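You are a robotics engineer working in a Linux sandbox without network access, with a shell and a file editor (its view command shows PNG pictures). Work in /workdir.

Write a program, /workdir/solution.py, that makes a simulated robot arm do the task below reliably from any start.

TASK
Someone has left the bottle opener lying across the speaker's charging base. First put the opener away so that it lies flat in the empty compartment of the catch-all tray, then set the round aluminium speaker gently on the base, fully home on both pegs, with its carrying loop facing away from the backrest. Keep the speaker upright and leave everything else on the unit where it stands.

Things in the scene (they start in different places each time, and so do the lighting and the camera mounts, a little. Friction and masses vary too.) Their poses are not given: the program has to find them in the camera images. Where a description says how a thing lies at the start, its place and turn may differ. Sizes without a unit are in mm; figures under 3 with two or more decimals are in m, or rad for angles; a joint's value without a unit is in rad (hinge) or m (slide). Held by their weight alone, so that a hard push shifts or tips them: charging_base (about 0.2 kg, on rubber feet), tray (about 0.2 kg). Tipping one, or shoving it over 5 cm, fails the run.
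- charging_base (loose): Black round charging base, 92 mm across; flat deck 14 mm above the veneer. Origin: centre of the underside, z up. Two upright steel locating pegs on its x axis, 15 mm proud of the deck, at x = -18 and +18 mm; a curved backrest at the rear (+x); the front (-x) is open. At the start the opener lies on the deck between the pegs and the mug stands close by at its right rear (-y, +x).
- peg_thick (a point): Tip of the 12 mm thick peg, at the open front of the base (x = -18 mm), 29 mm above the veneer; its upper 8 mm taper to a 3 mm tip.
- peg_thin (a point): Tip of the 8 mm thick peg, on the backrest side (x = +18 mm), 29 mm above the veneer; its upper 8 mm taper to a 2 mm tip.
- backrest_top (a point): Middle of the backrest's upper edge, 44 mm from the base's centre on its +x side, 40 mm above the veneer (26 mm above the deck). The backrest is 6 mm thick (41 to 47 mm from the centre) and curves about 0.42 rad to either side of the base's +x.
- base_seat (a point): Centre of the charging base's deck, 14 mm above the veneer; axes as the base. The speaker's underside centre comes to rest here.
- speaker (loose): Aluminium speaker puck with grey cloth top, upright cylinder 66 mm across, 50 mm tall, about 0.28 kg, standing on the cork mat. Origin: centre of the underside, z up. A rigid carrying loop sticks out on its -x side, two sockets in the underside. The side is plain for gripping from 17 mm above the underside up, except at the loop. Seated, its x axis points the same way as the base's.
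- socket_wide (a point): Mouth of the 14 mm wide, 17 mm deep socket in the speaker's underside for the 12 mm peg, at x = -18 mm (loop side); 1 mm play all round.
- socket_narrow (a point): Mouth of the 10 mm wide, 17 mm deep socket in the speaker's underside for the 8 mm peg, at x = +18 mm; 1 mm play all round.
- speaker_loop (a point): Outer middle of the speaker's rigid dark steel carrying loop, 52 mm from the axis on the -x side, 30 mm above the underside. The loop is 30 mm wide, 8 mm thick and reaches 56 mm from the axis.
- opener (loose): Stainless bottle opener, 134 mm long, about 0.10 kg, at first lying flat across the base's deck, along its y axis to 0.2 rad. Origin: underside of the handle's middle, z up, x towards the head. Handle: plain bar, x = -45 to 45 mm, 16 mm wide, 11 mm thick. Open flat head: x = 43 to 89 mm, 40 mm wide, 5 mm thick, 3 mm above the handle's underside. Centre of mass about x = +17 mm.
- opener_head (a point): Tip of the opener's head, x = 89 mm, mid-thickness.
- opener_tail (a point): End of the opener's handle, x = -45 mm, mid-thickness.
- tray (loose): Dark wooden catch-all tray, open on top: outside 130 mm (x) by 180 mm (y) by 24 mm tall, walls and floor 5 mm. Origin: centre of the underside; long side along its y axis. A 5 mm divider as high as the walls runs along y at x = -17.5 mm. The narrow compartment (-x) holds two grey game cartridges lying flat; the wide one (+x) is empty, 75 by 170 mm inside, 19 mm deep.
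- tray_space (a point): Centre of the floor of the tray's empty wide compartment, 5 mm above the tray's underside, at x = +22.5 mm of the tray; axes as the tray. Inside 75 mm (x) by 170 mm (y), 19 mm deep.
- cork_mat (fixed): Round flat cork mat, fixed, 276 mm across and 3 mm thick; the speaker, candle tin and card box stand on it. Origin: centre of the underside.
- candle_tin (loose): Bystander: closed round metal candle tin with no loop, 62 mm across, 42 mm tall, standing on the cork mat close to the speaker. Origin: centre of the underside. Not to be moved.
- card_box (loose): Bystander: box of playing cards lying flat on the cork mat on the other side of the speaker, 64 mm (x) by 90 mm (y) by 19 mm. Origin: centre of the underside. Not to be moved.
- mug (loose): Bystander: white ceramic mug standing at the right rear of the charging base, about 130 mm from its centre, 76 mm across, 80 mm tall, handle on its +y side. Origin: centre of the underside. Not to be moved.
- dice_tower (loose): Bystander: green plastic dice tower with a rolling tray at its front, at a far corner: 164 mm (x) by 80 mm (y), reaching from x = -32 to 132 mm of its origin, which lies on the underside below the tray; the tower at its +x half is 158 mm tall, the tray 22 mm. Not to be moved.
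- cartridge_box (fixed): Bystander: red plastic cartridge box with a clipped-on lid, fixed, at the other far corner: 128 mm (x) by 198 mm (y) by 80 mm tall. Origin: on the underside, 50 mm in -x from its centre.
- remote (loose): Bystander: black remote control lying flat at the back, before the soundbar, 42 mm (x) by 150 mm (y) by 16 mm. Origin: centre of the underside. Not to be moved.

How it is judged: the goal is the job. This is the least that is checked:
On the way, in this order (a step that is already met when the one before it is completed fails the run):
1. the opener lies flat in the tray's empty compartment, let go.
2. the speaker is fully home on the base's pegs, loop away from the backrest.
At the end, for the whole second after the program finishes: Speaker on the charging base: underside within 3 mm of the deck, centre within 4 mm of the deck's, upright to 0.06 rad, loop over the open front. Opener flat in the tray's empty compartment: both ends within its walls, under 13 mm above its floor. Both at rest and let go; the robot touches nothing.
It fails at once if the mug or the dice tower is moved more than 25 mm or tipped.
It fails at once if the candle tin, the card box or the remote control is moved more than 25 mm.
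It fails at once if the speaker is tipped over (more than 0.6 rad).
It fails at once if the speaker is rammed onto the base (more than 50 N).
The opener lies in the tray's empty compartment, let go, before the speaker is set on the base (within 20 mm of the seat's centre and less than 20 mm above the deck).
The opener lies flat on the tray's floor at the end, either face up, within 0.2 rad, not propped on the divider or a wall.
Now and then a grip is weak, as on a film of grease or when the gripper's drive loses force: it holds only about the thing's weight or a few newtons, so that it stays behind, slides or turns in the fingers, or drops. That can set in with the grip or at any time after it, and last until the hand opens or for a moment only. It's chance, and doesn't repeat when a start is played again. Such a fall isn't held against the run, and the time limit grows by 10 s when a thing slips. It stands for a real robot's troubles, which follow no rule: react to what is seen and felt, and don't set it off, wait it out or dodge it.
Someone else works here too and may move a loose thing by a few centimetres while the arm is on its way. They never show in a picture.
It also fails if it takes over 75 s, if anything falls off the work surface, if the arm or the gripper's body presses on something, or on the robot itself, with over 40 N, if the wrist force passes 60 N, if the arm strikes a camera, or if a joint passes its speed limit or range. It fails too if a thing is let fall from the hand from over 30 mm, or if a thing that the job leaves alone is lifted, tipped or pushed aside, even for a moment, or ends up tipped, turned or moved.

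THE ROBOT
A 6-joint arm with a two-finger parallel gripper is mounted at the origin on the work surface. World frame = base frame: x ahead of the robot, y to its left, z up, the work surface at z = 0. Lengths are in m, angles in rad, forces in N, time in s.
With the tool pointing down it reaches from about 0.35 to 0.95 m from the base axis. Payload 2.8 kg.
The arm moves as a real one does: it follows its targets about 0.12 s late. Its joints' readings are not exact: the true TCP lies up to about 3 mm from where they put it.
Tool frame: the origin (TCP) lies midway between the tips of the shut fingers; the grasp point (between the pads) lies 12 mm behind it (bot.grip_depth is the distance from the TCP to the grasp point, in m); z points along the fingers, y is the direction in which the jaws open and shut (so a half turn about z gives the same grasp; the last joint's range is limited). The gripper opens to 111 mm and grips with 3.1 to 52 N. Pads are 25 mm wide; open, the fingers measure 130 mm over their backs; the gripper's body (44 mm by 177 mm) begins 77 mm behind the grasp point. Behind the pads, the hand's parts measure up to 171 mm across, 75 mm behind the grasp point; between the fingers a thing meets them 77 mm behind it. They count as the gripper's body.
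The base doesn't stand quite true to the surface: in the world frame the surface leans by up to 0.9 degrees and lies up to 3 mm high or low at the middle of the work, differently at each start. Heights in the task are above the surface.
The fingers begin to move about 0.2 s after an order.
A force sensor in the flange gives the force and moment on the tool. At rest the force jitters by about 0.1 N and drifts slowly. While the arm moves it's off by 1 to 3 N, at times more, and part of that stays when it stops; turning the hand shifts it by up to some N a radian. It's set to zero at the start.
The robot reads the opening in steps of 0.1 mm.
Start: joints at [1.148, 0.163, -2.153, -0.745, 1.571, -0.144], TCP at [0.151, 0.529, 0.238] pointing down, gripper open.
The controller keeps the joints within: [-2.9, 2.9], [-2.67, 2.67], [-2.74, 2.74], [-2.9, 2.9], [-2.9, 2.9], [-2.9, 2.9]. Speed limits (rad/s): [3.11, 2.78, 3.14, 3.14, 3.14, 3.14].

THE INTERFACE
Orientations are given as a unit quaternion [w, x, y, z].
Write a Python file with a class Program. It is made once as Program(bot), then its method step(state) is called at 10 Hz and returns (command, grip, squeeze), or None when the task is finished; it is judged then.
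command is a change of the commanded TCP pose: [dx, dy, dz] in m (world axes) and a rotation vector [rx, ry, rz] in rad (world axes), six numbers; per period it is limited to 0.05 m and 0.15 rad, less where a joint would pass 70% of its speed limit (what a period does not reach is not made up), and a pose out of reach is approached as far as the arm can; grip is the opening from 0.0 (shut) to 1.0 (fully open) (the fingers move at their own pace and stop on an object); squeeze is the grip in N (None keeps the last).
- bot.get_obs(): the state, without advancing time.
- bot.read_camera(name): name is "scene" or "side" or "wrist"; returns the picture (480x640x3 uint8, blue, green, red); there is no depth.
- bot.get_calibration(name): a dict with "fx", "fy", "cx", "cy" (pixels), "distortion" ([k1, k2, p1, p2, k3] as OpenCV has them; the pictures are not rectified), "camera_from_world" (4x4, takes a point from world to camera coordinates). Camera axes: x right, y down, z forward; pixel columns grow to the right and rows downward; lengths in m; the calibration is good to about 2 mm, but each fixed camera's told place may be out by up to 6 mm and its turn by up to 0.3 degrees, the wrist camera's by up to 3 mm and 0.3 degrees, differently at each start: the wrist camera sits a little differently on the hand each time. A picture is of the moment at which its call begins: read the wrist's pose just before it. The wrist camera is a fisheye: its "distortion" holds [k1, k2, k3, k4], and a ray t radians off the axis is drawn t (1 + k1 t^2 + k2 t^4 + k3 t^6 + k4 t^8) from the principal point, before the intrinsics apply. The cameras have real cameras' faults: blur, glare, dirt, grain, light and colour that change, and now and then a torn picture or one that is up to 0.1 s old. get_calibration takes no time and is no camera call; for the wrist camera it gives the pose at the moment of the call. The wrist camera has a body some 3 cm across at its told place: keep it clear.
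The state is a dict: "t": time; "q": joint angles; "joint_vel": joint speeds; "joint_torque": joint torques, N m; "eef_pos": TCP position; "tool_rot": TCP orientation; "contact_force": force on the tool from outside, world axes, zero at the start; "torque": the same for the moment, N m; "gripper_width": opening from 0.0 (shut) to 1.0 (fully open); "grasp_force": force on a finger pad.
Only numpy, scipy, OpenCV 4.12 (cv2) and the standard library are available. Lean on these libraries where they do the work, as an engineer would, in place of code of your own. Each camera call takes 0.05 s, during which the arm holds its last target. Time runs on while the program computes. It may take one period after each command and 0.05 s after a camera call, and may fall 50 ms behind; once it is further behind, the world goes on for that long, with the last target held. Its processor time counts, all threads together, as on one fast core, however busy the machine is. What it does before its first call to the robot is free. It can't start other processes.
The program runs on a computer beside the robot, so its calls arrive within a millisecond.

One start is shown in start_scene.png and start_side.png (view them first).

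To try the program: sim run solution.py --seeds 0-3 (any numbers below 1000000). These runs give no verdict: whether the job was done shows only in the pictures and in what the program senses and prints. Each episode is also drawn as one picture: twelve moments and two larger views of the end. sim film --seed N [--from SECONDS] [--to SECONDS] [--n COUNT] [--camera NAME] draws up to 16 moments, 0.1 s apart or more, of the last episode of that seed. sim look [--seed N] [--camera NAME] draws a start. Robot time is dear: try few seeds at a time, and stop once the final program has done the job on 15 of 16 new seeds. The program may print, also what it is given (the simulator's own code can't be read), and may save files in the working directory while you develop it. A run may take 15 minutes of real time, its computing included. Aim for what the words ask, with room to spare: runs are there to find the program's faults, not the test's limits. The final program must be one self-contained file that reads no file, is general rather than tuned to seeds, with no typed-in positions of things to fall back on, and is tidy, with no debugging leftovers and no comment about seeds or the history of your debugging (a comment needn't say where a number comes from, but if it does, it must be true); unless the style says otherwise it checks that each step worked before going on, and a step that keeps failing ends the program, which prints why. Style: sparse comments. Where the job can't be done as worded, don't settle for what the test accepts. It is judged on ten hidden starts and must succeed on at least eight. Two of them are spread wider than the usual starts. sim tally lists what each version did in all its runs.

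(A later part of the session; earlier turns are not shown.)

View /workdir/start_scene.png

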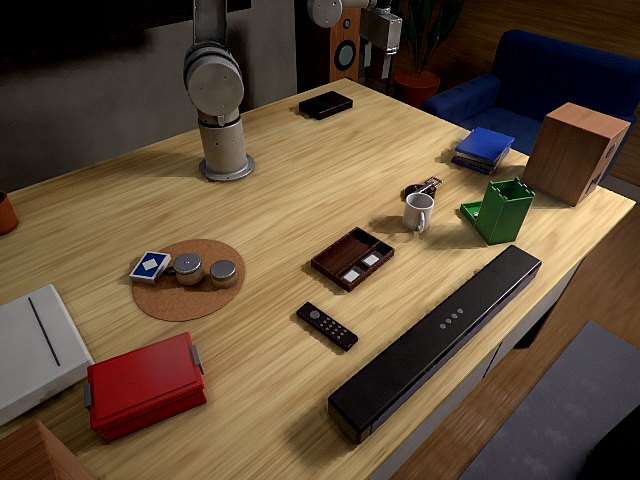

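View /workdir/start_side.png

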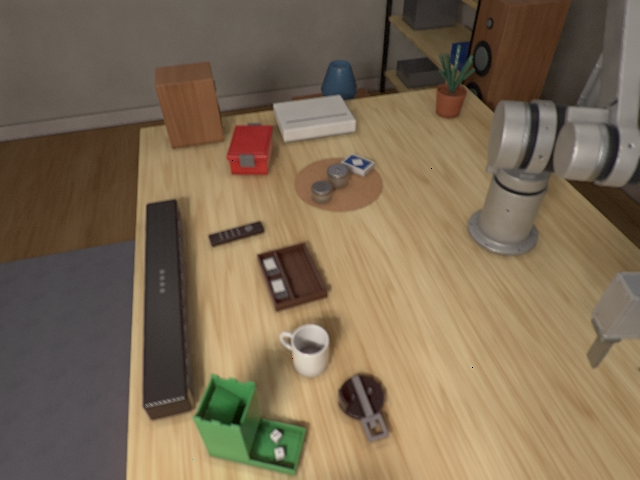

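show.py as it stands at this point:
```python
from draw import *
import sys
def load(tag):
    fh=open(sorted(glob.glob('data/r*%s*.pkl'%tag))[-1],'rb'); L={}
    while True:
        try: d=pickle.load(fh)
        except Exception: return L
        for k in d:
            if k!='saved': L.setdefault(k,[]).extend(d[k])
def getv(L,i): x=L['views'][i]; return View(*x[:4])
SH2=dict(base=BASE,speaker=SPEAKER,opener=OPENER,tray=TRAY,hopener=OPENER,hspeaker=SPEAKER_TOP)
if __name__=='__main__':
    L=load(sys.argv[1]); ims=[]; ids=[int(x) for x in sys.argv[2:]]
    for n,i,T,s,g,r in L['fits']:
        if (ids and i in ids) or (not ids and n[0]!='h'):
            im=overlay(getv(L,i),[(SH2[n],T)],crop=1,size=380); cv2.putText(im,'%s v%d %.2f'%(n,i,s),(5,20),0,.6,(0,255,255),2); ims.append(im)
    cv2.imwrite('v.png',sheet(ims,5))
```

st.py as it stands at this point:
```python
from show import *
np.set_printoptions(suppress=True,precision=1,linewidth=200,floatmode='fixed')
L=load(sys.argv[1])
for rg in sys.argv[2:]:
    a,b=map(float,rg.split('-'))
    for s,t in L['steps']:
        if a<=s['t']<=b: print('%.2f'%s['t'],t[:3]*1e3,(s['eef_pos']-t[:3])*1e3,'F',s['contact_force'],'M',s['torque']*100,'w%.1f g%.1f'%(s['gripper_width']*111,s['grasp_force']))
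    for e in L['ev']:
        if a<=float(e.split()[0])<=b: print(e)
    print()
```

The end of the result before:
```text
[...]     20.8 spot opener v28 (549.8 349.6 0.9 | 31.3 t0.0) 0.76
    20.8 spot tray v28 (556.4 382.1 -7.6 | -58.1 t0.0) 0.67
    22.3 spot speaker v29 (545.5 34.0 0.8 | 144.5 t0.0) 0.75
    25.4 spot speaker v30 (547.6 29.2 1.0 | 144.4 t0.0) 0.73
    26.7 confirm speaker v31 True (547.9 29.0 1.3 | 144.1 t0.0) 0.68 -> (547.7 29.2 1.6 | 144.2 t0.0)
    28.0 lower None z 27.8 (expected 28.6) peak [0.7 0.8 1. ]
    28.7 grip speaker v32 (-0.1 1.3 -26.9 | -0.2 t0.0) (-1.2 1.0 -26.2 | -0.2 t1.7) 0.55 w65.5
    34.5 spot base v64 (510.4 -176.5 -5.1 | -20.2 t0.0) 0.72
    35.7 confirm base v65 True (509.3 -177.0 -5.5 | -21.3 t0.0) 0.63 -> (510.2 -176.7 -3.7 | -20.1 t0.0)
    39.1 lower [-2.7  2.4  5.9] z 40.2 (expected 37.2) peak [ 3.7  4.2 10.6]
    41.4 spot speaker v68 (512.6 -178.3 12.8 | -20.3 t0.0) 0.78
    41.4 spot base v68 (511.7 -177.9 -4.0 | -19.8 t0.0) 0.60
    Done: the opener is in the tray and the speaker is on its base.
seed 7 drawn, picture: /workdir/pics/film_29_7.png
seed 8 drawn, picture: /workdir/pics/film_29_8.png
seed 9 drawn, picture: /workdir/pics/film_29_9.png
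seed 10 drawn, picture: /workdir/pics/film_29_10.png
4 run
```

```bash
cd /workdir; cat > t5.py <<'E'
from show import *
L=load('224133'); vs=[getv(L,i) for i in range(3)]
F=survey(vs); print([(f(T),round(float(s),2)) for T,s in search(MAT,vs,(.55,0),(.3,.56),0,step=.004,count=4)])
cv2.imwrite('v2.png',np.hstack([L['views'][0][0],L['views'][1][0],overlay(vs[2],[(SH[k],T) for k,T in F.items()],S=1)]))
E
python3 t5.py; python3 show.py 224132 28 29 30 32 38 41 43 45 46 48 50 60 71 72 73; cp v.png v3.png;  python3 show.py 224131 26 27 29 43 44 45 46 47 48 49; python3 st.py 224131 29.4-33.2
```

View /workdir/v2.png

View /workdir/v3.png

View /workdir/v.png

```text
[('(622.0 -156.0 0.0 | 0.0 t0.0)', 0.3), ('(590.0 -164.0 0.0 | 0.0 t0.0)', 0.3), ('(646.0 -152.0 0.0 | 0.0 t0.0)', 0.27), ('(358.0 -404.0 0.0 | 0.0 t0.0)', 0.23)]
29.48 [ 439.7 -206.4   61.1] [ 1.7 -0.8  7.4] F [-0.8 -3.3 -1.2] M [-8.0  0.7 -4.3] w65.5 g40.0
29.57 [ 439.7 -206.4   57.1] [ 1.0 -0.3  5.0] F [-1.8 -4.7 -2.1] M [-9.2  3.5 -5.0] w65.5 g40.0
29.68 [ 439.7 -206.4   55.9] [0.1 0.1 0.6] F [-2.1 -3.9 -2.8] M [-7.7  4.7 -4.0] w65.5 g40.0
29.77 [ 439.7 -206.4   54.7] [ 0.1  0.1 -0.2] F [-1.7 -4.0 -2.0] M [-8.2  3.9 -3.7] w65.5 g40.0
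29.88 [ 439.7 -206.4   53.5] [ 0.8 -0.4  1.5] F [-2.0 -4.2 -2.1] M [-9.2  3.8 -3.9] w65.5 g40.0
29.98 [ 439.7 -206.4   52.3] [ 1.2 -0.6  2.4] F [-1.3 -3.8 -1.9] M [-8.4  2.8 -3.7] w65.5 g40.0
30.07 [ 439.7 -206.4   51.1] [ 1.1 -0.6  2.3] F [-1.1 -3.5 -1.8] M [-8.2  3.3 -3.4] w65.5 g40.0
30.18 [ 439.7 -206.4   49.9] [ 0.9 -0.5  2.0] F [-2.1 -3.8 -1.3] M [-6.3  3.8 -4.2] w65.5 g40.0
30.27 [ 439.7 -206.4   48.7] [ 0.6 -0.2  1.8] F [-1.8 -4.1 -1.3] M [-9.8  2.9 -4.1] w65.5 g40.0
30.38 [ 439.7 -206.4   47.5] [-0.3  0.4  1.4] F [-1.4 -4.3 -2.5] M [-8.1  2.7 -4.6] w65.5 g40.0
30.48 [ 439.7 -206.4   46.3] [-0.5  0.5  1.4] F [-1.3 -3.6 -1.4] M [-7.2  3.2 -3.3] w65.5 g40.0
30.57 [ 439.7 -206.4   45.1] [-0.6  0.5  1.4] F [-1.9 -4.7  0.7] M [-32.0  25.9   2.4] w65.5 g40.0
30.68 [ 439.7 -206.4   43.9] [-0.4  0.4  1.8] F [-4.2 -3.5  8.5] M [-14.3  64.4  20.3] w65.5 g40.0
30.77 [ 439.7 -206.4   46.6] [-0.7  0.7 -2.2] F [-2.6 -3.9 -2.5] M [-14.8   7.0   0.4] w65.5 g40.0
30.88 [ 439.7 -206.4   46.6] [-0.7  0.7 -2.2] F [-1.9 -3.9 -2.1] M [-10.2   4.7  -0.3] w65.5 g40.0
31.12 [ 439.0 -206.3   47.4] [-0.5 -0.0 -1.8] F [-0.9 -3.4 -2.2] M [ 5.7 -0.8 -3.1] w65.5 g40.0
31.23 [ 438.2 -206.2   48.1] [ 0.4 -0.7 -1.1] F [-0.8 -3.8 -2.0] M [-1.5 -1.4 -3.7] w65.5 g40.0
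31.32 [ 438.2 -206.2   48.1] [-0.4 -0.5 -0.1] F [-1.3 -3.9 -1.6] M [-7.3  3.9 -3.7] w65.5 g40.0
31.43 [ 438.2 -206.2   48.1] [-0.6 -0.5  0.4] F [-1.4 -4.0 -1.8] M [-7.9  2.8 -4.7] w65.5 g40.0
31.52 [ 438.2 -206.2   46.9] [-0.6 -0.5  1.5] F [-1.2 -4.0 -2.3] M [-8.1  3.5 -4.2] w65.5 g40.0
31.62 [ 438.2 -206.2   45.7] [-0.6 -0.5  2.7] F [-1.3 -4.1 -1.9] M [-8.5  2.7 -3.1] w65.5 g40.0
31.73 [ 438.2 -206.2   44.5] [-1.0 -0.2  3.1] F [-1.2 -3.7 -2.2] M [-2.1 -4.6 -3.6] w65.5 g40.0
31.82 [ 438.2 -206.2   43.3] [-0.9  0.0  2.6] F [ 0.1 -2.1 -0.4] M [ 21.0 -36.3   0.8] w65.5 g40.0
31.93 [ 438.2 -206.2   42.1] [-1.4  0.4  1.4] F [-0.4 -4.7 -1.4] M [-19.5 -20.6  -3.0] w65.5 g40.0
32.02 [ 438.2 -206.2   40.9] [-1.8  0.6  0.7] F [-0.2 -4.8 -0.9] M [-23.3 -22.4  -2.6] w65.5 g40.0
32.12 [ 438.2 -206.2   40.2] [-2.0  0.8 -0.0] F [ 0.0 -4.8 -0.7] M [-23.1 -22.8  -2.8] w65.5 g40.0
32.23 [ 438.2 -206.2   39.5] [-2.2  0.9 -0.4] F [ 0.1 -4.4 -1.1] M [-22.4 -23.1  -2.9] w65.5 g40.0
32.33 [ 438.2 -206.2   38.8] [-1.8  0.7 -0.3] F [-2.8 -2.6  0.3] M [15.7 25.6 -1.6] w65.5 g40.0
32.42 [ 438.2 -206.2   38.1] [-0.7 -0.1  0.4] F [-8.6  2.2 11.8] M [124.2 146.0   3.9] w65.5 g40.0
32.52 [ 438.2 -206.2   39.5] [-0.2 -0.4 -1.1] F [-12.0   3.8  19.7] M [171.6 207.6   2.0] w65.5 g40.0
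32.62 [ 438.2 -206.2   40.1] [-0.2 -0.4 -1.7] F [-12.0   3.6  19.9] M [172.1 207.0   2.3] w65.5 g40.0
32.73 [ 438.2 -206.2   40.7] [-0.2 -0.4 -2.3] F [-12.1   3.9  19.7] M [171.7 206.5   1.7] w65.5 g40.0
32.83 [ 438.2 -206.2   41.3] [-0.2 -0.4 -2.8] F [-11.7   3.7  18.6] M [167.7 201.1   1.5] w65.5 g40.0
32.92 [ 438.2 -206.2   41.9] [-0.2 -0.4 -3.3] F [-1.0 -3.6  0.2] M [-5.7 -6.7  0.0] w65.5 g40.0
33.02 [ 438.2 -206.2   40.0] [-0.2 -0.4 -1.0] F [-1.7 -2.2 -2.4] M [18.1 10.1 -1.9] w65.5 g40.0
30.9 lower [-2.5  0.4 10.5] z 44.5 (expected 37.1) peak [ 3.2  0.9 10.6]
31.0 .track speaker v47 True False 0.0mm 0.000 0.59/0.62
33.0 lower [-7.2  6.3 13.6] z 39.0 (expected 37.1) peak [10.8  7.9 21.7]
33.2 .track speaker v48 True False 0.0mm 0.000 0.61/0.62
```

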